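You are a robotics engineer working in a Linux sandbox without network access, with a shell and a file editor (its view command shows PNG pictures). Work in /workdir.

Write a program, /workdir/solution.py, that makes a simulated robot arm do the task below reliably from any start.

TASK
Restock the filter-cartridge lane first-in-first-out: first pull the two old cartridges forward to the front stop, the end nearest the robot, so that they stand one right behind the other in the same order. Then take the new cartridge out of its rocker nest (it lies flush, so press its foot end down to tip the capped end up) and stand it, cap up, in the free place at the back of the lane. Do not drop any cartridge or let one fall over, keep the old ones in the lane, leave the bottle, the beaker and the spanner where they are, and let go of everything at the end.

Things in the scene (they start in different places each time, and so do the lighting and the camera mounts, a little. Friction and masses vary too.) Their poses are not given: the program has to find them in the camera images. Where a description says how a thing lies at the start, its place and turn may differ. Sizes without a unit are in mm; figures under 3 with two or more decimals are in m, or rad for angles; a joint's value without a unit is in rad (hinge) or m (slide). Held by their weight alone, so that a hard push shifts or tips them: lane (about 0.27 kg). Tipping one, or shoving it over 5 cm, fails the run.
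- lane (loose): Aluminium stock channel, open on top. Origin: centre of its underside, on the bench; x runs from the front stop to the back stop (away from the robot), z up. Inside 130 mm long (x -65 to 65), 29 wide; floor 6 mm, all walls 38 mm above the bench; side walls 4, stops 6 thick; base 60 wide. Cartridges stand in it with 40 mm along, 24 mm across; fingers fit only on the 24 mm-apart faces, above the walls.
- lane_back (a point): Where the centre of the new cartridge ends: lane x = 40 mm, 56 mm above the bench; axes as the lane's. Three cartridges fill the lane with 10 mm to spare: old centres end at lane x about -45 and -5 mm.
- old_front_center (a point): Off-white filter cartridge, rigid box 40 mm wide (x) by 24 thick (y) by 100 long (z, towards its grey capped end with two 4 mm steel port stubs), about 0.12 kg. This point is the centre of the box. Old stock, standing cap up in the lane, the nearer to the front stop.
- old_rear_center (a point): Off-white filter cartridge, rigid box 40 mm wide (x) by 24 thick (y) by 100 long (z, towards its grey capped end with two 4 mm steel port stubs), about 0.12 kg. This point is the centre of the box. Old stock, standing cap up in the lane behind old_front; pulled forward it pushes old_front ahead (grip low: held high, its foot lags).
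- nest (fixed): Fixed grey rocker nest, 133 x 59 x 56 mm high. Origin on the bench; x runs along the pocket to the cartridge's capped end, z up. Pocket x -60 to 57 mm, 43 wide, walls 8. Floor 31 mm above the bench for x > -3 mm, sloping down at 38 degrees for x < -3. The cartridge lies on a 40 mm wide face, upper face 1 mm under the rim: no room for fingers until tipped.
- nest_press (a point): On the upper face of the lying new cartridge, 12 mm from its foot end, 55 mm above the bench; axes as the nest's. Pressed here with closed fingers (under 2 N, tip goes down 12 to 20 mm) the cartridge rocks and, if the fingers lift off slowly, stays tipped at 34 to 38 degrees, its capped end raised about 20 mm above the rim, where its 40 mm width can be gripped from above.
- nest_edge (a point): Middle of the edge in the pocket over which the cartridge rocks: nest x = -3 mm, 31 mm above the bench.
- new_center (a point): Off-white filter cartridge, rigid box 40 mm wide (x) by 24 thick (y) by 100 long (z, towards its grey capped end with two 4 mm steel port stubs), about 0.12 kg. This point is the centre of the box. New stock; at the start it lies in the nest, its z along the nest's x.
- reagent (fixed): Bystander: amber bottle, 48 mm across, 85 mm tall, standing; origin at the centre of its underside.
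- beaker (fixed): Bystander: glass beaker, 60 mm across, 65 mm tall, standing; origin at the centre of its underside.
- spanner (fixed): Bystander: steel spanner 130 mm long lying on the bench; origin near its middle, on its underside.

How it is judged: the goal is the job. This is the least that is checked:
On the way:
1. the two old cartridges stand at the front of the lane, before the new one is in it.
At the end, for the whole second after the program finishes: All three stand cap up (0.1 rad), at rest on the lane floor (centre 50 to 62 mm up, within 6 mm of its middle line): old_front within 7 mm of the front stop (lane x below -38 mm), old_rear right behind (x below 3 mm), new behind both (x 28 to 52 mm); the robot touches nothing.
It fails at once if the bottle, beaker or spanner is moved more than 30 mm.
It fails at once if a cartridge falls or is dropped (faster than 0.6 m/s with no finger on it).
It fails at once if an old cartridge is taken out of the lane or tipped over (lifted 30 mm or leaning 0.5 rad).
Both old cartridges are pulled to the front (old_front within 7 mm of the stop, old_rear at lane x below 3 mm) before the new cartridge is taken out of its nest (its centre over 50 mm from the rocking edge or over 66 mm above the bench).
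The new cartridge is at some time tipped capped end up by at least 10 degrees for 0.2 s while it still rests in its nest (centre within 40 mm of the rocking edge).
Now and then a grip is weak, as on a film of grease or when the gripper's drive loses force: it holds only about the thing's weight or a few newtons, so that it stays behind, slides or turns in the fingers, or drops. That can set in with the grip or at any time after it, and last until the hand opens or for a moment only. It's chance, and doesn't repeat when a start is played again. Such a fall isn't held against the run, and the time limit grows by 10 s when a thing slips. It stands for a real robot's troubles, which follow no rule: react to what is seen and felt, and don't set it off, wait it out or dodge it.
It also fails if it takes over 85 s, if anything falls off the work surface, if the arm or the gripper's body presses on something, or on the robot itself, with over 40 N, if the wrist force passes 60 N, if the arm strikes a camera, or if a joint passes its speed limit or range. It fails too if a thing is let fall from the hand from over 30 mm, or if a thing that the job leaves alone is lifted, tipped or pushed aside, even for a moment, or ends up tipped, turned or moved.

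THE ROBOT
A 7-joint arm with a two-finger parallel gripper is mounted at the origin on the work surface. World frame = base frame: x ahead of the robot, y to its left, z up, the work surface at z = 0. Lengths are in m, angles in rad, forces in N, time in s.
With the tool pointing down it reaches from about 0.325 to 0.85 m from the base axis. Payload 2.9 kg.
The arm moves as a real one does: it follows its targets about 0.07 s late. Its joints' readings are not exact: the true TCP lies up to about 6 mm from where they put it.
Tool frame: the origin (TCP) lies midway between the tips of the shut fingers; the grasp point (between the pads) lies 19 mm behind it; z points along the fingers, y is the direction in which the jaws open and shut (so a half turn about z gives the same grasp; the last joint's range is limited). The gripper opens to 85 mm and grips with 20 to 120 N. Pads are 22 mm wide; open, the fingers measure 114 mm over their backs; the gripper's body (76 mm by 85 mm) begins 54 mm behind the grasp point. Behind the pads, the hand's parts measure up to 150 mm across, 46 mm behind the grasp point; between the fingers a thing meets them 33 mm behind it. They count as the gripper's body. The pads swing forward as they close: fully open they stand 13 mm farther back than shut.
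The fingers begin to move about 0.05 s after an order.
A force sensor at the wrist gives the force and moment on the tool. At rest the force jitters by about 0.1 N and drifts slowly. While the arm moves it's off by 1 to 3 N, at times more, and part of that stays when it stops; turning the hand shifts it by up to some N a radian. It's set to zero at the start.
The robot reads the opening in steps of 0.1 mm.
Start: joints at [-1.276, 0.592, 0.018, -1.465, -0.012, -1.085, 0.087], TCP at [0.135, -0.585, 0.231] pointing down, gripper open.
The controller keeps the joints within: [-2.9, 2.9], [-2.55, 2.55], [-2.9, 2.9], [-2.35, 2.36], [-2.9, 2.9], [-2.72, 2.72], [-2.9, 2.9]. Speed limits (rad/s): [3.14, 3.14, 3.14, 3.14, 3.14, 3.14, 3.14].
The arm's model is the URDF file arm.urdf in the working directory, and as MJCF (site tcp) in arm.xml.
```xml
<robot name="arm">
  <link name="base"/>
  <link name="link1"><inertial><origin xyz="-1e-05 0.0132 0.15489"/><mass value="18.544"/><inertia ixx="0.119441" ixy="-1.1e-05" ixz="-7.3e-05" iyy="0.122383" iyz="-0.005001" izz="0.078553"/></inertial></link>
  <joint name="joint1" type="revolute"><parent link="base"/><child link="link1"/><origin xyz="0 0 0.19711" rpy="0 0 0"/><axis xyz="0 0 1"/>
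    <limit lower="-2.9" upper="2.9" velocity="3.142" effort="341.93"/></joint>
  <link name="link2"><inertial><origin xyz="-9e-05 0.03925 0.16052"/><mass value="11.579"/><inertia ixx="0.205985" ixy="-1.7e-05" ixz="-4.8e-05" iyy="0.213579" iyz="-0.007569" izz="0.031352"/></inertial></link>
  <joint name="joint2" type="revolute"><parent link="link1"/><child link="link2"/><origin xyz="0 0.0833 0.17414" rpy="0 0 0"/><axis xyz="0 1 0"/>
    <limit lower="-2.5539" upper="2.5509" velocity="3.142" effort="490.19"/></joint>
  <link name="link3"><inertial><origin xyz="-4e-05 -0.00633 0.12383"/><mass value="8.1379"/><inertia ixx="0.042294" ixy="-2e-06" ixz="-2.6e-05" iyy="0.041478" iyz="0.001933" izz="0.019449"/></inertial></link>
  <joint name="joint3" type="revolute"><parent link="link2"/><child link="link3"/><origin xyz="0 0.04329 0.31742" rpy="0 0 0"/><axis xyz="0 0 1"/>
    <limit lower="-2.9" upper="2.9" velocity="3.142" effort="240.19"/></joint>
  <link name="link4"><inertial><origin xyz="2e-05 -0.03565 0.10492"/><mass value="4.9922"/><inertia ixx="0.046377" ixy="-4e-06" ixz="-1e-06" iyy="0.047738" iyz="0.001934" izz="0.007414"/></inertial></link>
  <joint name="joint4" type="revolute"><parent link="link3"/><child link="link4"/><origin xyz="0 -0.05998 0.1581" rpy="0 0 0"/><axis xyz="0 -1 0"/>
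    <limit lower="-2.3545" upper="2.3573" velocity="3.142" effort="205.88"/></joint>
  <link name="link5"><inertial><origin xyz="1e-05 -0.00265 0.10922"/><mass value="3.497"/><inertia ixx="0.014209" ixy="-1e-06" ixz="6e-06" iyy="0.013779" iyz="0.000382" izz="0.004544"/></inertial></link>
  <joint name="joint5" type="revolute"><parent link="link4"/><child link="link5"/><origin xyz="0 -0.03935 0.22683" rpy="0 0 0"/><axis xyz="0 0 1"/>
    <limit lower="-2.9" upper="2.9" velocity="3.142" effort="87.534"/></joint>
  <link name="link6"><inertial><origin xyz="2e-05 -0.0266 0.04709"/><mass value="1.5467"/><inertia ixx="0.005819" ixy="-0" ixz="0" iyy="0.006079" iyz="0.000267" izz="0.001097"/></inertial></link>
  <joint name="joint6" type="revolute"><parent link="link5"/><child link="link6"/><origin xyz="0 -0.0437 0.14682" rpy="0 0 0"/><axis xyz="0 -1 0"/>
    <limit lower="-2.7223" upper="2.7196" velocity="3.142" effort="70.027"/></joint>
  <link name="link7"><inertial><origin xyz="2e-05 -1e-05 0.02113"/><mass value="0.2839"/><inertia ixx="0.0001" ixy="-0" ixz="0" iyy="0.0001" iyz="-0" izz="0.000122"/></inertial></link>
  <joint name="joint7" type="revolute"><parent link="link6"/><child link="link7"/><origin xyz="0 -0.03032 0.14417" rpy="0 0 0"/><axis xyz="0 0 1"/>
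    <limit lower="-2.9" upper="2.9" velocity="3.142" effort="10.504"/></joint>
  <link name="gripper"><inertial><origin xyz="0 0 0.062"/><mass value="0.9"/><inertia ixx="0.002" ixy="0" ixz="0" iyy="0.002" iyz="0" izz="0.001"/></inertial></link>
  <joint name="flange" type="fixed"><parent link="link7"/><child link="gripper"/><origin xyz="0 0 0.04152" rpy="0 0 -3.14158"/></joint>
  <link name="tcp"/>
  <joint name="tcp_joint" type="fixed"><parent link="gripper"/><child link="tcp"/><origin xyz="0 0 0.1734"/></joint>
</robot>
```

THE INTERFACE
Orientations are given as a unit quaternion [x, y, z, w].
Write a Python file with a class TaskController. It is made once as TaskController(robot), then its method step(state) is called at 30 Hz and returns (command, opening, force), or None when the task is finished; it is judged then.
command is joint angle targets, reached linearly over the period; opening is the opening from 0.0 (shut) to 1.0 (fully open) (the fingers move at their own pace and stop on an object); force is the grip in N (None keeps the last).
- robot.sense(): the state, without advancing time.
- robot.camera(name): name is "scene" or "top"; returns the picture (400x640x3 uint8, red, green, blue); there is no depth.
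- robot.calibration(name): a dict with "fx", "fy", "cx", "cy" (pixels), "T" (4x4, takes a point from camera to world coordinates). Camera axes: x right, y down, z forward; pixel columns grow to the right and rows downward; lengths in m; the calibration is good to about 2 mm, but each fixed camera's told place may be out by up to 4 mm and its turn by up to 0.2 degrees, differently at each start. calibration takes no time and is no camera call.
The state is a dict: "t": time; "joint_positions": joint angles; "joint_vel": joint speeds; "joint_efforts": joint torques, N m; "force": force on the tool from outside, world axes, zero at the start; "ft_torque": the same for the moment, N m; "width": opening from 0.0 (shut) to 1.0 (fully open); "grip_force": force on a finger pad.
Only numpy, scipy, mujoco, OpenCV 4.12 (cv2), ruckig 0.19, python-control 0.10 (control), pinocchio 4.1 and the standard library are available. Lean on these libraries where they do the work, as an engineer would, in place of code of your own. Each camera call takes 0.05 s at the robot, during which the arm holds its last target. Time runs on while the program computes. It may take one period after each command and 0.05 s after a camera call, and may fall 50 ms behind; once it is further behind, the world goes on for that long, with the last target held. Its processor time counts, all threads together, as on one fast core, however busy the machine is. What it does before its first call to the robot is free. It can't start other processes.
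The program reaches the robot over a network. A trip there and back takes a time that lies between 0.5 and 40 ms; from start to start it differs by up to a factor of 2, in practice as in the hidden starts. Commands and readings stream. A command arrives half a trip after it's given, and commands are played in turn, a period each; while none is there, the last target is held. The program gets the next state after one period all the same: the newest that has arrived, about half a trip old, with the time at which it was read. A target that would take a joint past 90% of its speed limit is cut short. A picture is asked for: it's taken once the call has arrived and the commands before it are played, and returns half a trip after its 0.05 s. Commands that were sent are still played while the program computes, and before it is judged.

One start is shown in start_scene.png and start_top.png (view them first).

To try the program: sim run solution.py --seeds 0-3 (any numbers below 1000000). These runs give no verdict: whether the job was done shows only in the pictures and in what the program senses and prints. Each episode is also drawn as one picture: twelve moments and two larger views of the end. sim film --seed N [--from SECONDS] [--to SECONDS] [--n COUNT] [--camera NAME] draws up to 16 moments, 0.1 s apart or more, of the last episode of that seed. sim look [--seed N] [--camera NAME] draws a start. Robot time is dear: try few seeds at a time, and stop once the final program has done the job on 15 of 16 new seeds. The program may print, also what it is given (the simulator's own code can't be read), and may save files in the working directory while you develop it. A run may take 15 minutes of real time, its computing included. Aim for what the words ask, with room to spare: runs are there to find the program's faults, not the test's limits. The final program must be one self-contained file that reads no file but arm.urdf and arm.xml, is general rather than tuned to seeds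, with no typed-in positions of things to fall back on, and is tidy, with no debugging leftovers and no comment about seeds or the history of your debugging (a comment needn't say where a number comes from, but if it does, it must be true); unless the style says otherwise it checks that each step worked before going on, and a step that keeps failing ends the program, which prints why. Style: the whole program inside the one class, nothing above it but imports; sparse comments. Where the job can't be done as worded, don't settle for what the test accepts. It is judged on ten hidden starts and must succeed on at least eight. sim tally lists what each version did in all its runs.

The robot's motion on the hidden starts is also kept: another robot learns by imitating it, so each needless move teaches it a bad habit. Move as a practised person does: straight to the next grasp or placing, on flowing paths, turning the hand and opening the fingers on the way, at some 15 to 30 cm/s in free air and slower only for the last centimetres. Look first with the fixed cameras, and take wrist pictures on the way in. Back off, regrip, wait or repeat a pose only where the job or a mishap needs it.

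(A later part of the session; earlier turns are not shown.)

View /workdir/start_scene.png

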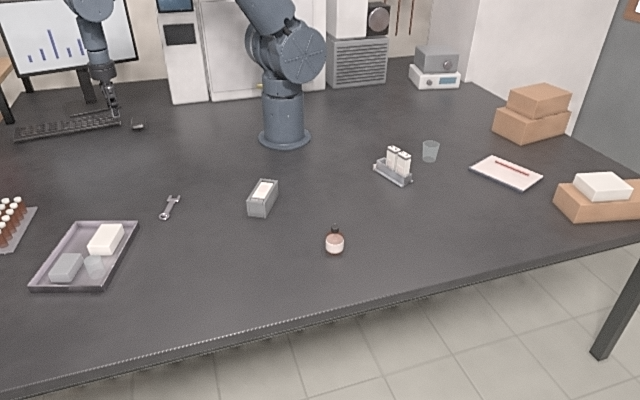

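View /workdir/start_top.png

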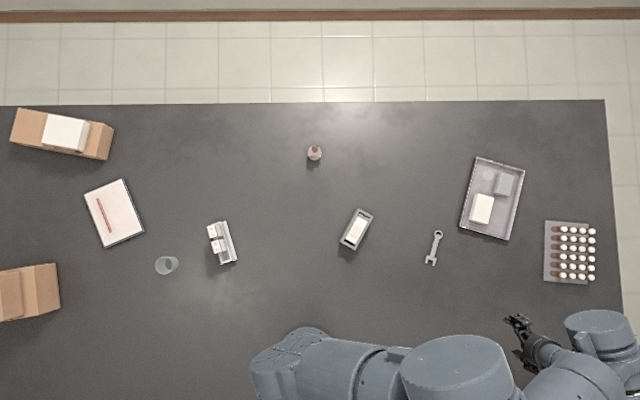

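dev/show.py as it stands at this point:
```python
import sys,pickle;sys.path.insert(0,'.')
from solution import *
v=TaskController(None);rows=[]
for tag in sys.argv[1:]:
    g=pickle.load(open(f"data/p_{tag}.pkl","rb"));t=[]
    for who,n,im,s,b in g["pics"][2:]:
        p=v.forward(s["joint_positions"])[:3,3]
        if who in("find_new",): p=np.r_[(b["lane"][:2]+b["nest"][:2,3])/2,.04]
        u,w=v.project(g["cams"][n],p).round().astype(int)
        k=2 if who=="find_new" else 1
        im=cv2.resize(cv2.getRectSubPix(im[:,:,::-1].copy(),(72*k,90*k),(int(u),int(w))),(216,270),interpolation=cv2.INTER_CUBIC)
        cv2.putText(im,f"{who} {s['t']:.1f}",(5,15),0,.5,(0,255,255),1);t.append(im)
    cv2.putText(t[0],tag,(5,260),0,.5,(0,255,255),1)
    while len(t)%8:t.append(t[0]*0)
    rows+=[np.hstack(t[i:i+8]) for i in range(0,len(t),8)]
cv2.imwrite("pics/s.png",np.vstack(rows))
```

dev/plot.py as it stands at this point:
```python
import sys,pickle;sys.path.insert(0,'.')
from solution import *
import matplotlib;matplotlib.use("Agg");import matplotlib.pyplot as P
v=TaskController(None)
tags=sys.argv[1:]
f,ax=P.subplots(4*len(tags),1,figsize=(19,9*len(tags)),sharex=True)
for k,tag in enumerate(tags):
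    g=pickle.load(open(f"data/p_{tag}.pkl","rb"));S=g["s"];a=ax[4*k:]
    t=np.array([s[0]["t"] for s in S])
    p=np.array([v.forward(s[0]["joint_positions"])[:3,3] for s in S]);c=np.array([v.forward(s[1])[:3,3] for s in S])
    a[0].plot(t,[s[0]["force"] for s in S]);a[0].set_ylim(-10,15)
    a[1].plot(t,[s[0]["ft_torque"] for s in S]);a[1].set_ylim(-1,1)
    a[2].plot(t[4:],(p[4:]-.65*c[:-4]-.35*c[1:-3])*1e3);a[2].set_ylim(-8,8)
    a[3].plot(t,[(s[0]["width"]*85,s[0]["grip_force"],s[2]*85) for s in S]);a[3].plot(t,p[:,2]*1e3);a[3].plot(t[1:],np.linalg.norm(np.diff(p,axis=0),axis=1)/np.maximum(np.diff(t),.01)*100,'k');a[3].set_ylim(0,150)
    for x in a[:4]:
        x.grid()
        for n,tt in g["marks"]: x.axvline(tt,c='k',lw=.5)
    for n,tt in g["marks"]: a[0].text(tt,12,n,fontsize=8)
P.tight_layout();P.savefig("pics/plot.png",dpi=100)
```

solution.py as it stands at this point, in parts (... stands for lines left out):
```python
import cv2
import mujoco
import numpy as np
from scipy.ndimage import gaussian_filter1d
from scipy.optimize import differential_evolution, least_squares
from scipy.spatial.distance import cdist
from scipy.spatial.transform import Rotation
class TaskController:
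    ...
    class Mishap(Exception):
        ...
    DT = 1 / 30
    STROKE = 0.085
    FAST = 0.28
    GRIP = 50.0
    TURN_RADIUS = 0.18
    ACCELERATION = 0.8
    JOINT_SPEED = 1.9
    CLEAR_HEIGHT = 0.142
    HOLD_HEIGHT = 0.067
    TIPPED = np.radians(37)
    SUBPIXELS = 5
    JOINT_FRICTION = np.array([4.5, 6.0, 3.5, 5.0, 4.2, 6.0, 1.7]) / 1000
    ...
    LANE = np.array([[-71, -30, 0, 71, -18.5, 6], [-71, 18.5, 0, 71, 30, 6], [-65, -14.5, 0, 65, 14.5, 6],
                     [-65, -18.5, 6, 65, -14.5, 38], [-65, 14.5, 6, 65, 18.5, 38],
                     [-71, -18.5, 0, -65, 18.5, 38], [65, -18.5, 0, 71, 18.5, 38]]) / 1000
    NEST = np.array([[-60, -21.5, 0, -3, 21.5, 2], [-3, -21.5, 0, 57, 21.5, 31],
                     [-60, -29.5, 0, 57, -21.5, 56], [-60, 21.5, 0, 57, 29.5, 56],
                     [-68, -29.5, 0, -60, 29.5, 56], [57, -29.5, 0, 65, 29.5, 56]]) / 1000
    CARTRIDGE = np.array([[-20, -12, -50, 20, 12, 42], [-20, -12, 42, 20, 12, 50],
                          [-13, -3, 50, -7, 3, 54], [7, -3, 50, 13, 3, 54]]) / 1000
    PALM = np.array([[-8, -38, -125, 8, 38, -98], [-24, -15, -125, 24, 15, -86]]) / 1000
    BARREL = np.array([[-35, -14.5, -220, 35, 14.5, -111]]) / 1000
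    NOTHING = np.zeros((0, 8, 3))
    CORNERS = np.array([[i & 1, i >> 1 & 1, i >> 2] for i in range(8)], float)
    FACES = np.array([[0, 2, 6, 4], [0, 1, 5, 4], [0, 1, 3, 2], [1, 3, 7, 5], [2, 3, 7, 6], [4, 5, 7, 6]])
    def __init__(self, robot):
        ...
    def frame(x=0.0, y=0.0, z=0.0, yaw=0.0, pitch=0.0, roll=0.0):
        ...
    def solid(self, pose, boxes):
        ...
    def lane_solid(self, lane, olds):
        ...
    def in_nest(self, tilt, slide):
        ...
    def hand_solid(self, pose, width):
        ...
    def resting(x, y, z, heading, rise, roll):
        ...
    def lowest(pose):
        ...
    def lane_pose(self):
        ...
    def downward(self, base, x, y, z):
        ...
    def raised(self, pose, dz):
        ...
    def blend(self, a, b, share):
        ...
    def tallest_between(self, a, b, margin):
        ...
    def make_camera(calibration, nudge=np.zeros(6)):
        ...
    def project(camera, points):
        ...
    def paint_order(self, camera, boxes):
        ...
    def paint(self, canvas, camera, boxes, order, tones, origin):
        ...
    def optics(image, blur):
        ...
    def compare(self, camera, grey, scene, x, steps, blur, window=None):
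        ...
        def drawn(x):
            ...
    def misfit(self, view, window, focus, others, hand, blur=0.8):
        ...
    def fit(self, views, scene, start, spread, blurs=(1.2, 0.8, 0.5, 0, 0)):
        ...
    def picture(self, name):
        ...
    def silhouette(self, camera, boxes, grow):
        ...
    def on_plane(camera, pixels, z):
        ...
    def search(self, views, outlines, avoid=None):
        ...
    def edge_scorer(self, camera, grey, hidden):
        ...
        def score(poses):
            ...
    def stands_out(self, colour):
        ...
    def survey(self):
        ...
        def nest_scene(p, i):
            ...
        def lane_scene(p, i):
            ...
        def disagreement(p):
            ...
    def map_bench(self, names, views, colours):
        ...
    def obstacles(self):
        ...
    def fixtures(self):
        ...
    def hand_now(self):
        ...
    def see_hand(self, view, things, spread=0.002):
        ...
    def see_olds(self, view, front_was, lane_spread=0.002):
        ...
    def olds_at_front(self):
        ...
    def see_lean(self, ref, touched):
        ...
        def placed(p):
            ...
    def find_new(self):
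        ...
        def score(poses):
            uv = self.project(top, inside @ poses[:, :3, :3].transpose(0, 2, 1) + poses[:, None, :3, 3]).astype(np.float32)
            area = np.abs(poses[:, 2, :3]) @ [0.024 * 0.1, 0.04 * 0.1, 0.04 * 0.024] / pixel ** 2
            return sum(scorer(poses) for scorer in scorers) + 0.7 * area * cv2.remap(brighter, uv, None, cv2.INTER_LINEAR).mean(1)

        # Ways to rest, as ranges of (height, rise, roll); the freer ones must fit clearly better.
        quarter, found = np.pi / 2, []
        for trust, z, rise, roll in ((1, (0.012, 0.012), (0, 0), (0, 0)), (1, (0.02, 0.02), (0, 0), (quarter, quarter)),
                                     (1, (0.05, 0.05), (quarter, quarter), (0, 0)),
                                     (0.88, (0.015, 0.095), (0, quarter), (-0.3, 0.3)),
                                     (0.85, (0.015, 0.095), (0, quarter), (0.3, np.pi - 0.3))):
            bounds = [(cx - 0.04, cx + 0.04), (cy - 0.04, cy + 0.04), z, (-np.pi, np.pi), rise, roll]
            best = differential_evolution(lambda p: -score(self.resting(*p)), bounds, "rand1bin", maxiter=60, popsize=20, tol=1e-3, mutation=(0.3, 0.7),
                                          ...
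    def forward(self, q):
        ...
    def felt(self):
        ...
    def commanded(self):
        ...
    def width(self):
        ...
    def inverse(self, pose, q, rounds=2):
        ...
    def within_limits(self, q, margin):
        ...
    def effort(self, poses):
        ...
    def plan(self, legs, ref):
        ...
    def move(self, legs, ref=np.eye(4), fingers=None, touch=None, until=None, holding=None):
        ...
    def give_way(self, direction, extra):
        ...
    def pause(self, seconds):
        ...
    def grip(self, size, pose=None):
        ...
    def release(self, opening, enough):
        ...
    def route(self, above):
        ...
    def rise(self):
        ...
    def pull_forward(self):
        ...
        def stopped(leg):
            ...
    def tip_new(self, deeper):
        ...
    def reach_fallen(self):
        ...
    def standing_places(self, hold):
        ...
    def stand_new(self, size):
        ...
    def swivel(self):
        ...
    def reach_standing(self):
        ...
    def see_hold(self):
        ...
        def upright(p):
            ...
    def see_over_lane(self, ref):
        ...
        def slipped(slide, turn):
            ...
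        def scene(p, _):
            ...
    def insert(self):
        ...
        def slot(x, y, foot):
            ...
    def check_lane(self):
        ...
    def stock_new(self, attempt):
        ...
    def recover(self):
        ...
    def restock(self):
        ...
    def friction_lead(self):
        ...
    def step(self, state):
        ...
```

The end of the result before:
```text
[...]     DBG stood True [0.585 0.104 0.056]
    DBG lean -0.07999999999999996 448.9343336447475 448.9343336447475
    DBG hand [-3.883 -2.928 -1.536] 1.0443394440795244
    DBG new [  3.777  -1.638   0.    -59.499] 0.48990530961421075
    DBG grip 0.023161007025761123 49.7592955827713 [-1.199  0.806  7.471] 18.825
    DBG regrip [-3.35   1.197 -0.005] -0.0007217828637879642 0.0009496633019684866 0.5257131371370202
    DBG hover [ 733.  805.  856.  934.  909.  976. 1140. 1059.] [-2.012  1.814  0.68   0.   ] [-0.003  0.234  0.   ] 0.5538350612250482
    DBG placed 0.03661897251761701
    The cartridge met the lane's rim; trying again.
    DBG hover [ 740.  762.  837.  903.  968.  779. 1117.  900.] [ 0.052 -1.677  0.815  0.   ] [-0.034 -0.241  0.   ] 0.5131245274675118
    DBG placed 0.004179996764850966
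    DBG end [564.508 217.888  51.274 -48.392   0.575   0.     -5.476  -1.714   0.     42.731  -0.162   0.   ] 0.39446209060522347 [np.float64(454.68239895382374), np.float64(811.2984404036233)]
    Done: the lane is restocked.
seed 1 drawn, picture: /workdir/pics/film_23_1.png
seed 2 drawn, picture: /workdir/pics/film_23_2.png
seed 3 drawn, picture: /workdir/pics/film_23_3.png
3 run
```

```bash
cd /workdir; wc -l solution.py; python dev/show.py 42704 43672 44998; cat > dev/pr.py <<'E'
import sys,pickle;sys.path.insert(0,'.')
from solution import *
np.set_printoptions(precision=2,suppress=True,linewidth=200)
v=TaskController(None)
g=pickle.load(open(f"data/p_{sys.argv[1]}.pkl","rb"));a,b=map(float,sys.argv[3:5])
st=[p[4] for p in g["pics"] if p[3]["t"]>a];st=st[0] if st else g["pics"][-1][4]
L=v.frame(*st["lane"][:2],0,st["lane"][2]) if sys.argv[2]=="l" else st["nest"];v.bias=st["bias"]
for s,q,o in g["s"]:
    if a<s["t"]<b: print("%.2f %.1f %.1f"%(s["t"],s["width"]*85,s["grip_force"]),s["force"]@L[:3,:3],s["ft_torque"]@L[:3,:3],(np.linalg.inv(L)@v.forward(s["joint_positions"]))[:3,3]*1e3,(np.linalg.inv(L)@v.forward(q))[:3,3]*1e3)
E
python dev/pr.py 42704 n 9.2 10.3;echo; python dev/pr.py 42704 n 11.6 12.4; echo; python dev/pr.py 43672 l 4.4 5.0; echo; python dev/pr.py 43672 n 11.9 12.9; echo; python dev/pr.py 44998 l 20.6 21.8; python dev/plot.py 44998 42704
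```

View /workdir/pics/s.png

View /workdir/pics/plot.png

```text
999 solution.py
9.22 0.0 0.0 [1.23 0.47 0.83] [-0.02 -0.04  0.01] [-31.16  -0.74  60.74] [-33.44  -0.05  55.94]
9.26 0.0 0.0 [0.75 0.92 0.42] [ 0.01 -0.03  0.01] [-31.34  -0.05  59.4 ] [-33.92  -0.01  55.15]
9.29 0.0 0.0 [ 0.64  1.47 -0.01] [ 0.02 -0.    0.01] [-31.95   0.52  57.89] [-34.42  -0.    54.36]
9.32 0.0 0.0 [0.17 1.02 0.17] [ 0.01 -0.    0.02] [-32.72   0.88  56.51] [-34.94  -0.    53.59]
9.36 0.0 0.0 [0.16 0.73 0.  ] [ 0.03 -0.01  0.01] [-33.49   1.02  55.29] [-35.46  -0.    52.81]
9.39 0.0 0.0 [ 0.09  0.68 -0.35] [ 0.01 -0.01  0.01] [-34.28   0.88  54.25] [-35.98  -0.    52.03]
9.43 0.0 0.0 [ 0.05  0.75 -0.19] [0.01 0.01 0.01] [-35.05   0.63  53.38] [-36.49  -0.    51.26]
9.46 0.0 0.0 [ 0.19  0.5  -0.2 ] [-0.01  0.01  0.02] [-35.6    0.38  52.7 ] [-37.01  -0.    50.48]
9.49 0.0 0.0 [ 0.31  0.5  -0.11] [-0.01  0.    0.01] [-36.04   0.33  52.04] [-37.53  -0.    49.7 ]
9.53 0.0 0.0 [0.17 0.55 0.12] [-0.01 -0.01  0.02] [-36.4    0.4   51.42] [-38.05  -0.    48.93]
9.56 0.0 0.0 [0.61 0.84 0.42] [0.01 0.   0.03] [-36.73   0.55  50.78] [-38.57  -0.    48.15]
9.59 0.0 0.0 [0.41 0.9  0.48] [ 0.01 -0.01  0.02] [-37.09   0.65  50.11] [-39.08  -0.    47.37]
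9.62 0.0 0.3 [0.41 0.54 1.06] [ 0.01 -0.05  0.01] [-37.5    0.68  49.43] [-39.6  -0.   46.6]
9.66 0.0 0.9 [-0.91  0.35  2.09] [-0.02  0.25  0.01] [-38.12   0.68  48.72] [-40.12  -0.    45.82]
9.69 0.0 1.0 [-0.93  0.67  2.41] [-0.01  0.34  0.01] [-38.92   0.68  48.  ] [-40.64  -0.    45.04]
9.72 0.0 1.5 [-1.9   0.43  3.04] [0.01 0.51 0.01] [-39.69   0.67  47.21] [-40.64  -0.    47.41]
9.76 0.0 1.7 [-2.76  0.55  3.69] [-0.01  0.62  0.02] [-40.49   0.67  46.4 ] [-40.64  -0.    47.41]
9.79 0.0 1.0 [-2.27 -0.46  1.76] [-0.14  0.42  0.  ] [-41.34   0.76  45.64] [-40.64  -0.    47.62]
9.82 0.0 0.0 [-0.78  0.77 -0.83] [0.01 0.09 0.  ] [-41.28   0.94  45.51] [-40.64  -0.    48.02]
9.86 0.0 0.0 [ 0.87  0.43 -0.33] [ 0.   -0.04  0.  ] [-40.16   0.86  46.41] [-40.64  -0.    48.65]
9.89 0.0 0.0 [0.4  0.47 0.69] [ 0.01 -0.01  0.01] [-39.44   0.69  47.68] [-40.64  -0.    49.42]
9.93 0.0 0.0 [0.26 0.66 0.88] [ 0.   -0.01  0.01] [-39.06   0.56  48.32] [-40.64  -0.    50.25]
9.96 0.0 0.0 [0.48 0.83 0.06] [ 0.02 -0.04  0.02] [-39.12   0.55  48.21] [-40.64  -0.    51.08]
9.99 0.0 0.0 [ 0.27  0.86 -0.9 ] [ 0.03 -0.01  0.02] [-39.86   0.37  48.07] [-40.64  -0.    51.91]
10.03 0.0 0.0 [ 0.08  0.63 -0.38] [0.01 0.02 0.  ] [-40.85   0.01  48.45] [-40.64  -0.    52.75]
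10.06 0.0 0.0 [0.41 0.51 0.21] [-0.02  0.02  0.  ] [-41.55  -0.4   49.2 ] [-40.64  -0.    53.65]
10.09 0.0 0.0 [0.61 0.4  0.06] [-0.02  0.    0.01] [-41.95  -0.7   50.03] [-40.66  -0.    54.77]
10.12 0.0 0.0 [0.39 0.56 0.33] [0.   0.01 0.01] [-42.22  -0.86  50.91] [-40.7   -0.    56.36]
10.16 0.0 0.0 [0.26 0.47 0.26] [ 0. -0.  0.] [-42.31  -1.04  51.95] [-40.75  -0.01  58.6 ]
10.19 0.0 0.0 [0.77 0.85 0.33] [-0.01 -0.02  0.01] [-42.39  -1.27  53.19] [-40.78  -0.01  61.42]
10.22 0.0 0.0 [ 0.23  0.26 -0.25] [-0.01  0.03  0.  ] [-42.48  -1.46  54.6 ] [-40.71  -0.01  64.6 ]
10.26 0.0 0.0 [ 0.69  0.25 -0.16] [-0.01 -0.    0.01] [-42.36  -1.55  56.36] [-40.48  -0.01  67.9 ]
10.29 0.0 0.0 [ 0.91 -0.23 -0.41] [-0.02  0.    0.02] [-42.26  -1.43  58.65] [-40.01  -0.01  71.17]

11.62 42.6 0.0 [ 0.45  0.49 -0.04] [ 0.01 -0.01  0.02] [17.77  0.81 59.46] [18.   0.  60.5]
11.66 40.4 3.9 [-1.07  9.51  4.56] [ 1.87  0.15 -0.  ] [17.89  1.6  59.52] [18.   0.  60.5]
11.69 38.4 40.5 [-0.02  4.21  2.92] [0.79 0.15 0.02] [18.15  2.08 59.54] [18.05 -0.   60.78]
11.72 38.2 51.5 [0.51 4.13 3.64] [0.83 0.01 0.03] [18.16  2.09 59.51] [18.16 -0.   61.4 ]
11.76 38.2 51.5 [0.81 9.96 4.79] [2.19 0.01 0.05] [18.16  1.95 59.5 ] [18.34 -0.   62.48]
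11.79 38.2 51.4 [0.8  7.41 3.94] [ 1.59 -0.02  0.05] [18.16  1.98 59.51] [18.59 -0.   63.92]
11.82 38.2 51.1 [0.61 3.66 0.22] [0.73 0.03 0.06] [18.13  2.08 59.55] [18.87 -0.   65.52]
11.86 38.2 50.8 [-0.69  4.86 -1.73] [0.97 0.06 0.01] [17.88  1.94 59.86] [19.15 -0.   67.19]
11.89 38.2 49.4 [-0.45  5.88 -2.66] [1.19 0.09 0.02] [17.87  1.47 60.96] [19.46 -0.   68.98]
11.93 38.3 40.7 [-0.52  5.95 -0.95] [1.21 0.16 0.03] [18.25  1.21 62.85] [19.83 -0.   71.12]
11.96 39.2 13.6 [0.33 4.44 0.54] [0.9  0.07 0.01] [18.99  1.02 64.87] [20.31 -0.01 73.88]
11.99 39.3 8.7 [0.95 3.98 0.27] [0.84 0.01 0.01] [19.71  0.88 66.63] [20.93 -0.01 77.43]
12.03 39.3 6.6 [ 1.1   4.5  -0.15] [ 0.93 -0.03 -0.  ] [19.82  0.76 68.15] [21.7  -0.01 81.82]
12.06 39.3 4.3 [ 0.35  4.86 -0.57] [ 0.93 -0.   -0.  ] [19.54  0.65 69.96] [22.58 -0.02 86.94]
12.09 39.1 1.9 [ 0.53  4.03 -1.27] [ 0.8   0.01 -0.  ] [19.39  0.57 72.56] [23.55 -0.02 92.55]
12.12 35.1 0.0 [ 0.62  0.9  -1.51] [0.02 0.02 0.01] [19.59  0.33 76.18] [24.56 -0.02 98.4 ]
12.16 29.8 0.0 [ 0.34  1.04 -1.42] [0.02 0.02 0.02] [20.08 -0.45 80.86] [ 25.58  -0.02 104.31]
12.19 24.5 0.0 [-0.66  0.64 -0.09] [-0.04  0.04  0.01] [20.92 -1.35 86.5 ] [ 26.6   -0.02 110.22]
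12.22 19.1 0.0 [-0.31  0.77  0.64] [-0.04  0.02  0.01] [22.3  -1.79 92.81] [ 27.62  -0.02 116.13]
12.26 13.8 0.0 [0.4  1.01 0.08] [-0.02  0.    0.02] [24.08 -1.71 99.54] [ 27.62  -0.02 116.13]
12.29 8.4 0.0 [0.75 0.7  0.54] [ 0.03 -0.02  0.02] [ 25.83  -1.32 106.26] [ 28.63  -0.02 122.04]
12.32 3.1 0.0 [0.66 0.61 0.49] [0.05 0.02 0.  ] [ 27.52  -1.26 112.84] [ 28.63  -0.02 122.33]
12.36 0.3 0.0 [1.19 0.34 1.62] [-0.01 -0.07  0.01] [ 29.32  -1.71 118.58] [ 28.61  -0.03 123.01]
12.39 0.0 0.0 [ 0.9  -0.13  1.69] [-0.02 -0.02  0.01] [ 30.33  -2.03 122.86] [ 28.53  -0.09 124.38]

4.43 26.9 0.0 [ 0.41  0.82 -0.02] [ 0.04  0.   -0.  ] [42.03 -0.14 67.17] [41.86 -0.64 67.  ]
4.47 24.6 0.0 [-0.09  0.47  0.09] [-0.01  0.03  0.01] [41.93 -0.52 67.16] [41.86 -0.64 67.  ]
4.50 23.3 48.9 [-0.21  1.03 -0.53] [ 0.07 -0.02 -0.01] [42.17 -0.94 67.37] [41.68 -0.64 67.18]
4.53 23.3 48.9 [ 0.5  -0.52 -0.31] [-0.07 -0.06  0.  ] [42.3  -1.1  67.48] [41.32 -0.64 67.49]
4.57 23.3 50.2 [ 0.06 -0.03  6.84] [-0.27 -0.23  0.  ] [42.05 -0.84 67.32] [40.67 -0.64 67.95]
4.60 23.3 49.3 [0.62 0.15 0.66] [-0.15 -0.    0.02] [42.16 -0.55 67.33] [39.68 -0.63 68.42]
4.63 23.3 49.0 [ 0.41  0.22 -0.41] [ 0.03 -0.04 -0.01] [42.11 -0.59 67.35] [38.33 -0.61 68.77]
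4.67 23.3 49.1 [ 1.3   0.32 -0.76] [ 0.01 -0.1  -0.01] [41.8  -0.54 67.37] [36.69 -0.58 68.94]
4.70 23.3 49.5 [ 1.67 -0.68  0.54] [-0.1  -0.22 -0.  ] [40.77 -0.52 67.54] [34.9  -0.55 68.99]
4.73 23.3 49.0 [ 1.75 -0.09 -0.44] [-0.02 -0.16 -0.  ] [39.29 -0.5  68.01] [33.07 -0.52 69.  ]
4.77 23.5 28.5 [ 0.35  0.09 -0.96] [-0.03 -0.01  0.01] [37.44 -0.46 68.4 ] [31.23 -0.49 69.  ]
4.80 23.5 21.1 [ 0.18  0.04 -1.21] [-0.03  0.01  0.  ] [35.83 -0.14 68.66] [35.83 -0.49 69.  ]
4.83 23.7 19.8 [ 0.69  0.97 -1.05] [ 0.05 -0.04  0.01] [34.36  0.24 68.89] [35.83 -0.49 69.  ]
4.87 23.7 19.3 [-0.68  0.57 -1.47] [ 0.03  0.07 -0.  ] [32.47  0.05 69.23] [35.83 -0.49 69.  ]
4.90 23.7 19.2 [-3.03 -1.17 -0.38] [-0.1   0.31  0.  ] [32.59 -0.4  69.66] [35.83 -0.49 69.  ]
4.93 23.7 19.0 [ 1.69  1.1  -0.35] [ 0.13 -0.19 -0.  ] [35.44 -0.34 69.46] [35.83 -0.49 69.  ]
4.97 26.0 0.0 [ 1.05 -0.8  -0.33] [-0.05 -0.1   0.  ] [36.33 -1.14 68.8 ] [35.83 -0.49 69.  ]

11.91 0.0 0.0 [0.13 0.12 0.2 ] [-0.    0.01  0.  ] [-34.93   0.19  53.38] [-35.93   0.    51.38]
11.94 0.0 0.0 [ 0.24 -0.27  0.41] [-0.01  0.    0.01] [-35.06  -0.35  52.82] [-36.41   0.    50.58]
11.97 0.0 0.0 [ 0.45 -0.06  0.51] [-0.03 -0.01 -0.  ] [-35.14  -0.78  52.32] [-36.89   0.    49.78]
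12.01 0.0 0.0 [ 0.21 -0.33  0.52] [-0.01  0.    0.01] [-35.37  -0.99  51.72] [-37.36   0.    48.98]
12.04 0.0 0.0 [ 0.24 -0.15  0.19] [-0.02  0.    0.01] [-35.69  -1.04  51.11] [-37.84   0.    48.17]
12.07 0.0 0.0 [ 0.3  0.1 -0. ] [ 0.01 -0.    0.01] [-36.06  -1.04  50.41] [-38.32   0.    47.37]
12.11 0.0 0.1 [0.17 0.22 0.15] [ 0.02  0.   -0.  ] [-36.42  -1.11  49.68] [-38.8    0.    46.57]
12.14 -0.0 1.7 [-2.24  0.71  3.06] [0.14 0.51 0.01] [-37.11  -1.21  48.93] [-38.8    0.    49.13]
12.18 -0.0 1.7 [-2.47 -0.18  3.19] [-0.08  0.55 -0.  ] [-37.94  -1.12  48.16] [-38.8    0.    49.13]
12.21 0.0 0.8 [-1.24 -1.3   1.22] [-0.2   0.29 -0.  ] [-38.92  -1.01  47.39] [-38.8    0.    49.34]
12.24 0.0 0.0 [-0.62 -0.25 -1.26] [-0.02  0.08  0.  ] [-39.29  -0.61  47.1 ] [-38.8    0.    49.74]
12.28 0.0 0.0 [ 0.35  0.06 -0.56] [ 0.05 -0.    0.  ] [-38.69  -0.18  47.85] [-38.79   0.    50.37]
12.31 0.0 0.0 [ 0.26 -0.38  0.5 ] [-0.03  0.01  0.01] [-37.9   -0.17  49.24] [-38.79   0.    51.14]
12.34 0.0 0.0 [ 0.98 -0.14  1.4 ] [-0.01 -0.06 -0.01] [-37.16   0.07  50.17] [-38.79   0.    51.97]
12.38 0.0 0.0 [0.78 0.32 0.55] [ 0.02 -0.06  0.01] [-37.28   0.21  50.13] [-38.79   0.    52.8 ]
12.41 0.0 0.0 [-0.16  0.2  -0.42] [0.   0.02 0.  ] [-38.15  -0.05  49.69] [-38.79   0.    53.64]
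12.44 0.0 0.0 [-0.02 -0.07 -0.67] [0.   0.03 0.01] [-38.85  -0.49  49.8 ] [-38.8    0.    54.47]
12.47 0.0 0.0 [ 0.07 -0.46 -0.12] [-0.01 -0.    0.  ] [-39.09  -0.89  50.58] [-38.83   0.    55.36]
12.51 0.0 0.0 [ 0.37 -0.58  0.09] [-0.01  0.   -0.  ] [-39.29  -1.03  51.55] [-38.96   0.    56.47]
12.54 0.0 0.0 [ 0.14 -0.32 -0.03] [-0.01  0.01 -0.  ] [-39.46  -1.04  52.49] [-39.24   0.    58.04]
12.57 0.0 0.0 [ 0.21  0.01 -0.38] [ 0.01  0.02 -0.  ] [-39.62  -0.91  53.46] [-39.65   0.    60.24]
12.61 0.0 0.0 [-0.06 -0.37 -0.49] [0.02 0.   0.  ] [-39.73  -0.83  54.61] [-40.06   0.    63.02]
12.64 0.0 0.0 [ 0.02 -0.58  0.2 ] [-0.02 -0.02 -0.01] [-39.76  -0.85  56.07] [-40.28   0.    66.17]
12.68 0.0 0.0 [ 0.07 -0.41 -0.11] [-0.03 -0.02  0.01] [-40.02  -0.68  57.85] [-40.17   0.    69.45]
12.71 0.0 0.0 [ 0.15 -0.23  0.  ] [ 0.   -0.01  0.  ] [-40.5   -0.35  60.06] [-39.65   0.    72.7 ]
12.74 2.5 0.0 [ 0.24  0.55 -0.24] [ 0.02  0.02 -0.  ] [-41.    -0.09  62.89] [-38.65   0.    75.8 ]
12.78 7.1 0.0 [-0.16  1.   -0.39] [ 0.02  0.04 -0.  ] [-41.34  -0.31  66.27] [-37.13   0.01  78.62]
12.81 12.0 0.0 [-0.96 -0.1   0.48] [-0.03  0.06  0.  ] [-41.02  -0.71  70.15] [-35.03   0.01  80.97]
12.84 17.0 0.0 [-0.42  0.63  0.57] [-0.03  0.05  0.  ] [-39.9   -0.68  74.31] [-32.33   0.02  82.72]
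12.88 22.0 0.0 [-0.95  0.96  0.94] [-0.01  0.05 -0.  ] [-38.18  -0.37  78.4 ] [-29.07   0.02  83.77]

20.64 23.2 49.0 [ 0.02  0.05 -1.71] [ 0.01 -0.01 -0.  ] [ 39.34   2.35 117.27] [ 40.     1.48 118.06]
20.68 23.2 49.0 [-0.29  0.11 -1.97] [ 0.04  0.01 -0.  ] [ 39.3    2.18 117.04] [ 39.86   1.26 117.24]
20.71 23.2 49.0 [-0.58 -0.44 -2.17] [-0.01  0.04  0.01] [ 39.33   1.72 117.01] [ 39.69   0.99 116.22]
20.74 23.2 49.0 [-0.88 -0.56 -1.86] [-0.03  0.03 -0.01] [ 39.69   1.24 117.25] [ 39.5    0.71 115.11]
20.77 23.2 49.0 [ 0.15 -0.37 -1.42] [-0.01 -0.05 -0.  ] [ 40.26   0.92 117.49] [ 39.34   0.45 114.02]
20.81 23.2 49.0 [ 0.19 -0.27 -1.42] [-0.   -0.03  0.01] [ 40.35   0.64 117.3 ] [ 39.21   0.25 113.  ]
20.84 23.2 49.0 [-0.08 -0.38 -1.54] [-0.02  0.   -0.01] [ 40.12   0.37 116.71] [ 39.12   0.12 112.09]
20.88 23.2 49.0 [-0.09  0.17 -1.45] [ 0.    0.01 -0.  ] [ 39.87   0.12 115.98] [ 39.08   0.04 111.29]
20.91 23.2 49.0 [-0.1  -0.19 -1.49] [-0.01  0.03  0.  ] [ 39.69  -0.2  115.17] [ 39.06   0.01 110.55]
20.94 23.2 49.0 [ 0.31 -0.26 -1.15] [-0.03 -0.   -0.01] [ 39.59  -0.56 114.19] [ 39.05   0.   109.82]
20.98 23.2 49.0 [ 0.18 -0.04 -1.85] [-0.02 -0.01 -0.  ] [ 39.38  -0.66 113.04] [ 39.05   0.   109.08]
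21.01 23.2 49.0 [-0.2   0.03 -2.13] [-0.01  0.03  0.  ] [ 39.05  -0.61 111.83] [ 39.05   0.   108.35]
21.04 23.2 49.0 [-0.48  0.16 -2.17] [-0.    0.02  0.  ] [ 38.84  -0.53 110.78] [ 39.05   0.   107.62]
21.07 23.2 49.0 [-0.4   0.01 -1.78] [-0.    0.01 -0.01] [ 38.83  -0.51 109.91] [ 39.05   0.   106.88]
21.11 23.2 49.0 [-0.4  -0.07 -1.68] [-0.    0.01 -0.  ] [ 38.85  -0.49 109.06] [ 39.05   0.   106.15]
21.14 23.2 49.0 [ 0.01 -0.04 -1.61] [-0.02  0.   -0.  ] [ 38.93  -0.49 108.29] [ 39.05   0.   105.42]
21.18 23.2 49.0 [ 0.02 -0.27 -1.76] [-0.01  0.   -0.  ] [ 38.95  -0.44 107.51] [ 39.05   0.   104.68]
21.21 23.2 49.0 [ 0.12 -0.17 -1.78] [-0. -0. -0.] [ 38.93  -0.32 106.75] [ 39.05   0.   103.95]
21.24 23.2 49.0 [-0.41  0.13 -1.55] [-0.    0.01  0.  ] [ 38.9   -0.22 106.02] [ 39.05   0.   103.22]
21.27 23.2 49.0 [-0.27  0.08 -1.69] [0.02 0.01 0.  ] [ 38.92  -0.15 105.32] [ 39.05   0.   102.44]
21.31 23.2 49.0 [-0.17  0.1  -1.71] [ 0.02 -0.   -0.01] [ 38.99  -0.35 104.59] [ 39.05   0.   101.5 ]
21.34 23.2 50.8 [-3.33  1.93 10.68] [0.54 0.75 0.  ] [ 39.22  -0.55 104.22] [ 39.05   0.   104.42]
21.38 23.2 51.1 [-4.92  2.31 14.01] [ 0.75  1.12 -0.02] [ 39.33  -0.6  104.19] [ 39.05   0.   104.42]
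21.41 23.2 51.6 [-5.4   1.39 18.33] [ 0.35  1.35 -0.03] [ 39.4   -0.52 104.13] [ 39.05   0.   104.69]
21.44 23.2 51.4 [-4.83  1.03 16.28] [ 0.2   1.23 -0.03] [ 39.4   -0.47 104.13] [ 39.05   0.   105.26]
21.48 23.2 49.8 [-3.26  1.59  4.79] [ 0.43  0.84 -0.02] [ 39.28  -0.54 104.26] [ 39.05   0.   106.2 ]
21.51 23.2 48.9 [ 0.24 -0.28 -1.13] [-0.02 -0.01 -0.  ] [ 39.65  -0.79 104.44] [ 39.05   0.   107.42]
21.54 23.2 48.9 [ 0.49  0.22 -1.5 ] [ 0.05 -0.08  0.01] [ 39.97  -0.89 104.49] [ 39.05   0.   108.74]
21.57 23.2 49.5 [-0.04  0.73  1.73] [ 0.31 -0.13  0.01] [ 39.87  -1.02 104.36] [ 39.05   0.   110.02]
21.61 23.2 49.0 [ 1.07  0.22 -1.05] [ 0.07 -0.18 -0.  ] [ 39.75  -1.06 104.45] [ 39.05   0.   111.11]
21.64 23.2 48.9 [ 0.57  0.26 -1.38] [ 0.05 -0.11 -0.  ] [ 38.65  -1.53 104.49] [ 39.05   0.   111.87]
21.68 23.2 48.9 [-0.94 -0.27 -2.24] [-0.02  0.07 -0.  ] [ 37.14  -2.26 104.65] [ 39.05   0.   112.26]
21.71 23.2 48.9 [-0.68 -0.34 -2.39] [-0.04  0.09  0.  ] [ 36.22  -2.83 105.4 ] [ 39.05   0.   112.4 ]
21.74 23.2 48.9 [-0.78 -0.64 -2.26] [-0.05  0.1  -0.  ] [ 36.31  -3.06 106.88] [ 39.05   0.   112.42]
21.77 23.2 48.9 [-0.11  0.08 -1.5 ] [-0.02  0.02 -0.  ] [ 37.34  -2.81 108.83] [ 38.82   0.11 112.48]
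```

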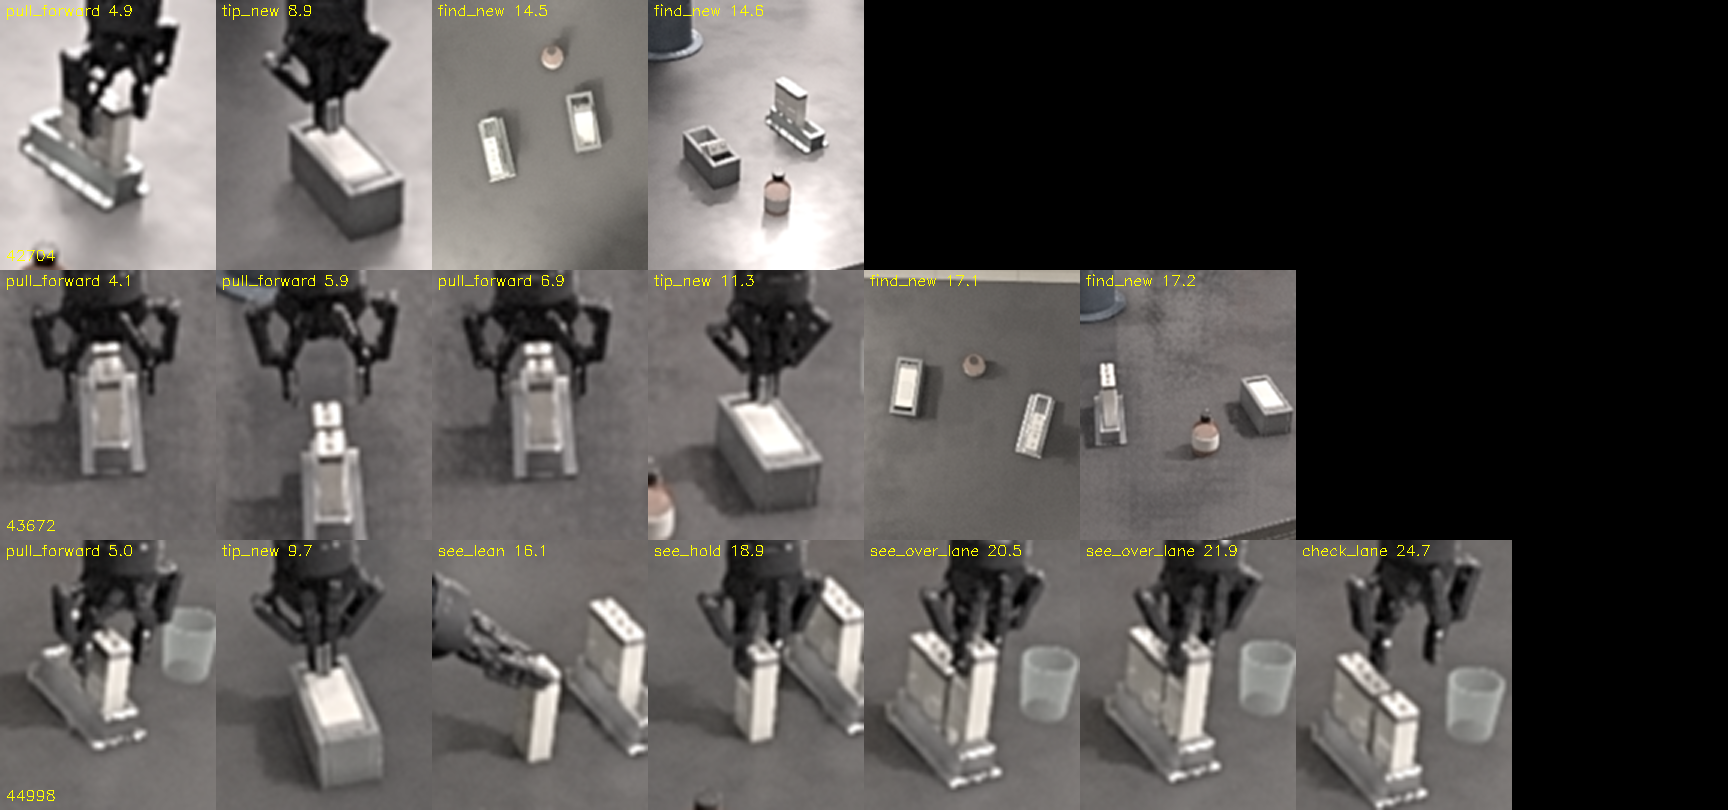

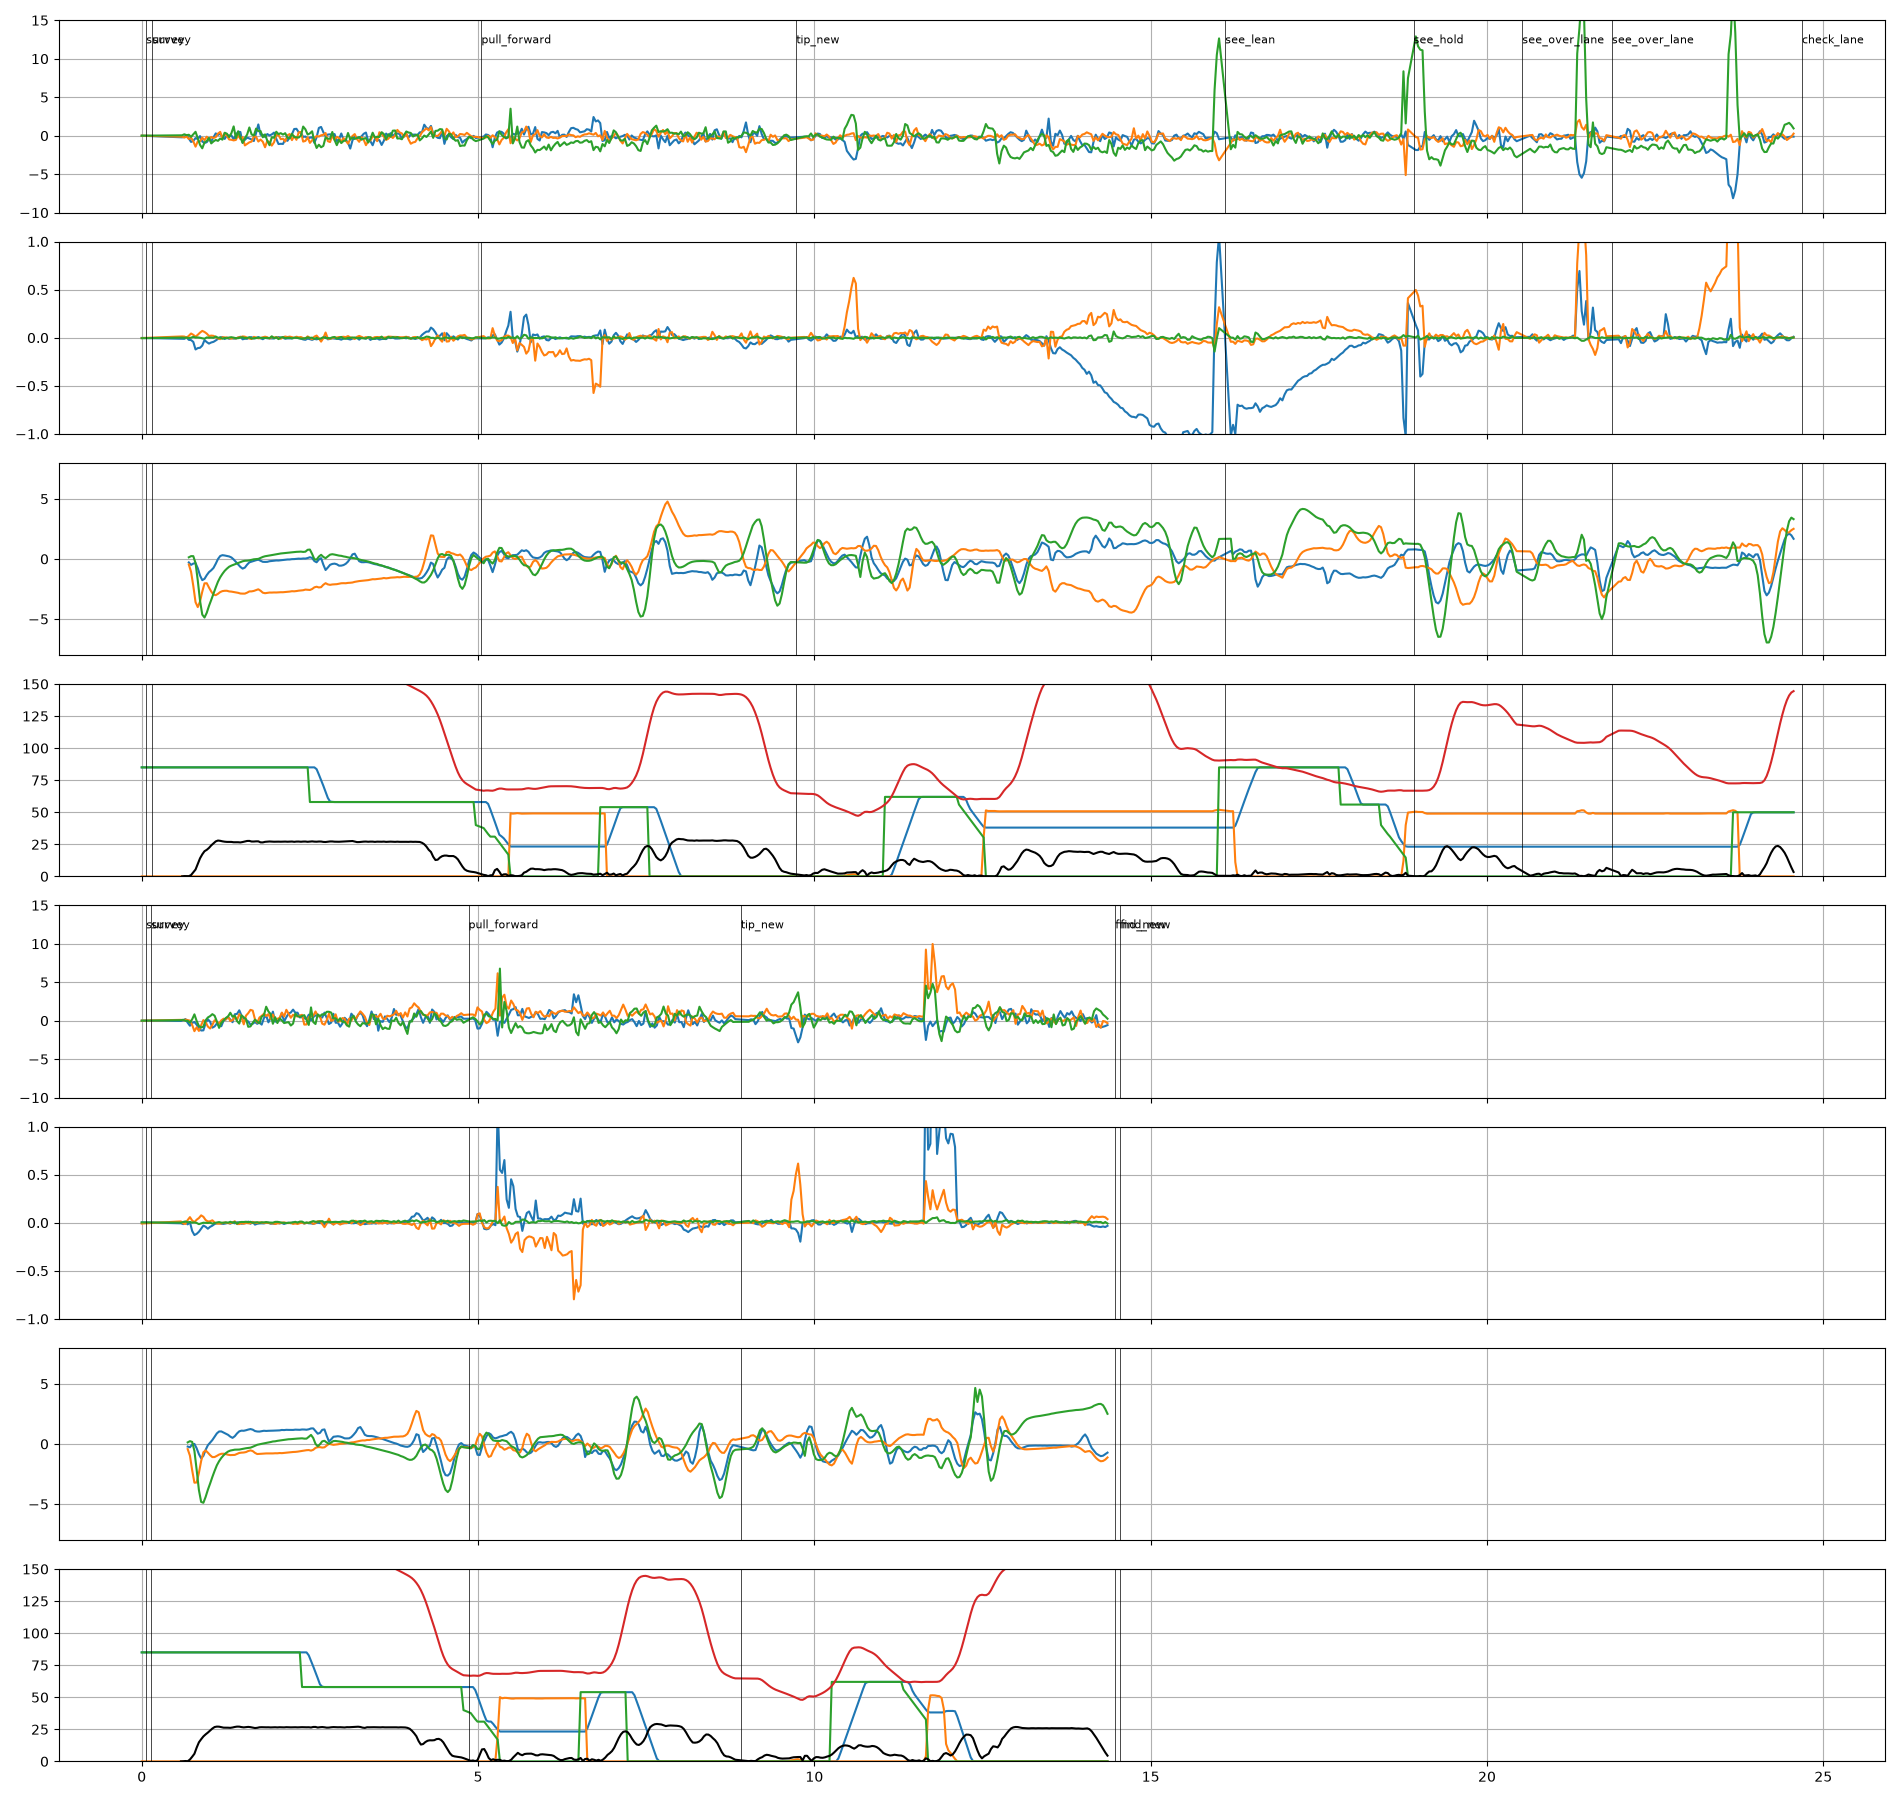

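```bash
cd /workdir; sed -i 's/bounds, "rand1bin", maxiter/bounds, strategy="rand1bin", maxiter/' solution.py
cat > dev/touch.py <<'E'
exec(open("dev/wrap.py").read())
W=TaskController
class TaskController(W):
    def restock(s):
        s.survey(); ob=s.obstacles(); s.opening=0.
        G=np.mgrid[.38:.72:18j,-.3:.3:31j].reshape(2,-1).T
        G=G[(ns["cdist"](G,ob[:,:2]).min(1)>.075)&(np.linalg.norm(G,axis=1)<.72)]
        for want in((.42,-.22),(.68,-.05),(.45,.25)):
            p=G[np.linalg.norm(G-want,axis=1).argmin()]; s.bias[:]=0
            T=s.downward(s.frame(*p,0,np.arctan2(p[1],p[0])),0,0,0)
            legs=s.route(s.raised(T,.142))
            hit=yield from s.move(legs+[(s.raised(T,.014),.16,0),(s.raised(T,-.012),.012,0)],touch=len(legs)+1)
            v=s.picture("scene"); print("touch",hit,s.felt()[:3,3]*1e3,s.state["force"],s.state["joint_efforts"][[1,3]])
            s.see_hand(v,s.fixtures(),.005); s.bias[:]=0
E
sim run dev/touch.py --seeds 0-3 | grep -v survey
```

```text
seed 0: ran (15.1 s, 0.33 s of it while the program computed)
  peaks (forces smoothed over 0.04 s; joint_speed as a share of its limit): {'wrist_N': 20.77, 'joint_speed': 0.21}
  printed:
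    tag 44207
    touch True [ 420.432 -220.279   -2.063] [-0.624 -0.282 -0.343] [-114.244   -8.668]
    DBG hand [-5.176  0.252 -5.561] 0.4072038826890849
    touch True [620.21   40.043  -3.117] [-0.977 -0.462 -0.308] [-136.445    1.206]
    DBG hand [-2.03   3.656 -3.092] 0.26285732124975175
    touch True [459.91  239.823  -2.476] [-1.117 -1.144 -0.018] [-119.486    0.037]
    DBG hand [-1.097  5.81  -0.974] 0.4168315170236285
seed 1: ran (15.76 s, 0.33 s of it while the program computed)
  peaks (forces smoothed over 0.04 s; joint_speed as a share of its limit): {'wrist_N': 20.75, 'joint_speed': 0.27}
  printed:
    tag 42704
    touch True [ 420.333 -220.211   -2.111] [-0.155  0.577 -0.125] [-114.419   -8.677]
    DBG hand [-3.652  2.318 -3.621] 0.4707958471035892
    touch True [ 700.165 -139.827   -3.707] [0.309 0.636 0.191] [-148.525   10.587]
    DBG hand [-5.482  4.577 -3.643] 0.4994671026960884
    touch True [460.129 239.967  -2.422] [-0.395  0.953 -0.166] [-118.428   -0.448]
    DBG hand [-6.473  7.866 -2.322] 0.6507191330229742
seed 2: ran (15.03 s, 0.33 s of it while the program computed)
  peaks (forces smoothed over 0.04 s; joint_speed as a share of its limit): {'wrist_N': 20.76, 'joint_speed': 0.21}
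  printed:
    tag 43672
    touch True [ 420.341 -220.212   -2.111] [-0.072  0.055  0.001] [-114.401   -8.737]
    DBG hand [-6.232  2.452 -7.402] 0.6005182190285321
    touch True [600.263  -0.337  -2.961] [ 0.172 -0.126  0.065] [-132.779    1.017]
    DBG hand [-0.822  4.446 -3.13 ] 0.49891020143009823
    touch True [459.877 239.855  -2.48 ] [-0.782 -0.306 -0.096] [-118.538    0.074]
    DBG hand [-3.741  5.804 -2.224] 0.737280393722034
seed 3: ran (15.56 s, 0.33 s of it while the program computed)
  peaks (forces smoothed over 0.04 s; joint_speed as a share of its limit): {'wrist_N': 20.77, 'joint_speed': 0.21}
  printed:
    tag 44998
    touch True [ 420.351 -220.224   -2.109] [-0.671  0.115 -0.497] [-114.396   -8.684]
    DBG hand [-1.727 -3.102 -1.716] 0.6572449954065902
    touch True [660.27  -40.185  -3.351] [-0.688 -0.375 -0.048] [-142.332    2.341]
    DBG hand [-2.129  0.038 -0.642] 0.5636925338794213
    touch True [440.089 279.906  -2.446] [-0.346 -0.408 -0.653] [-119.399   -0.155]
    DBG hand [-4.967  1.835  1.632] 0.7006772006266666
seed 0 drawn, picture: /workdir/pics/film_27_0.png
seed 1 drawn, picture: /workdir/pics/film_27_1.png
seed 2 drawn, picture: /workdir/pics/film_27_2.png
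seed 3 drawn, picture: /workdir/pics/film_27_3.png
4 run
```

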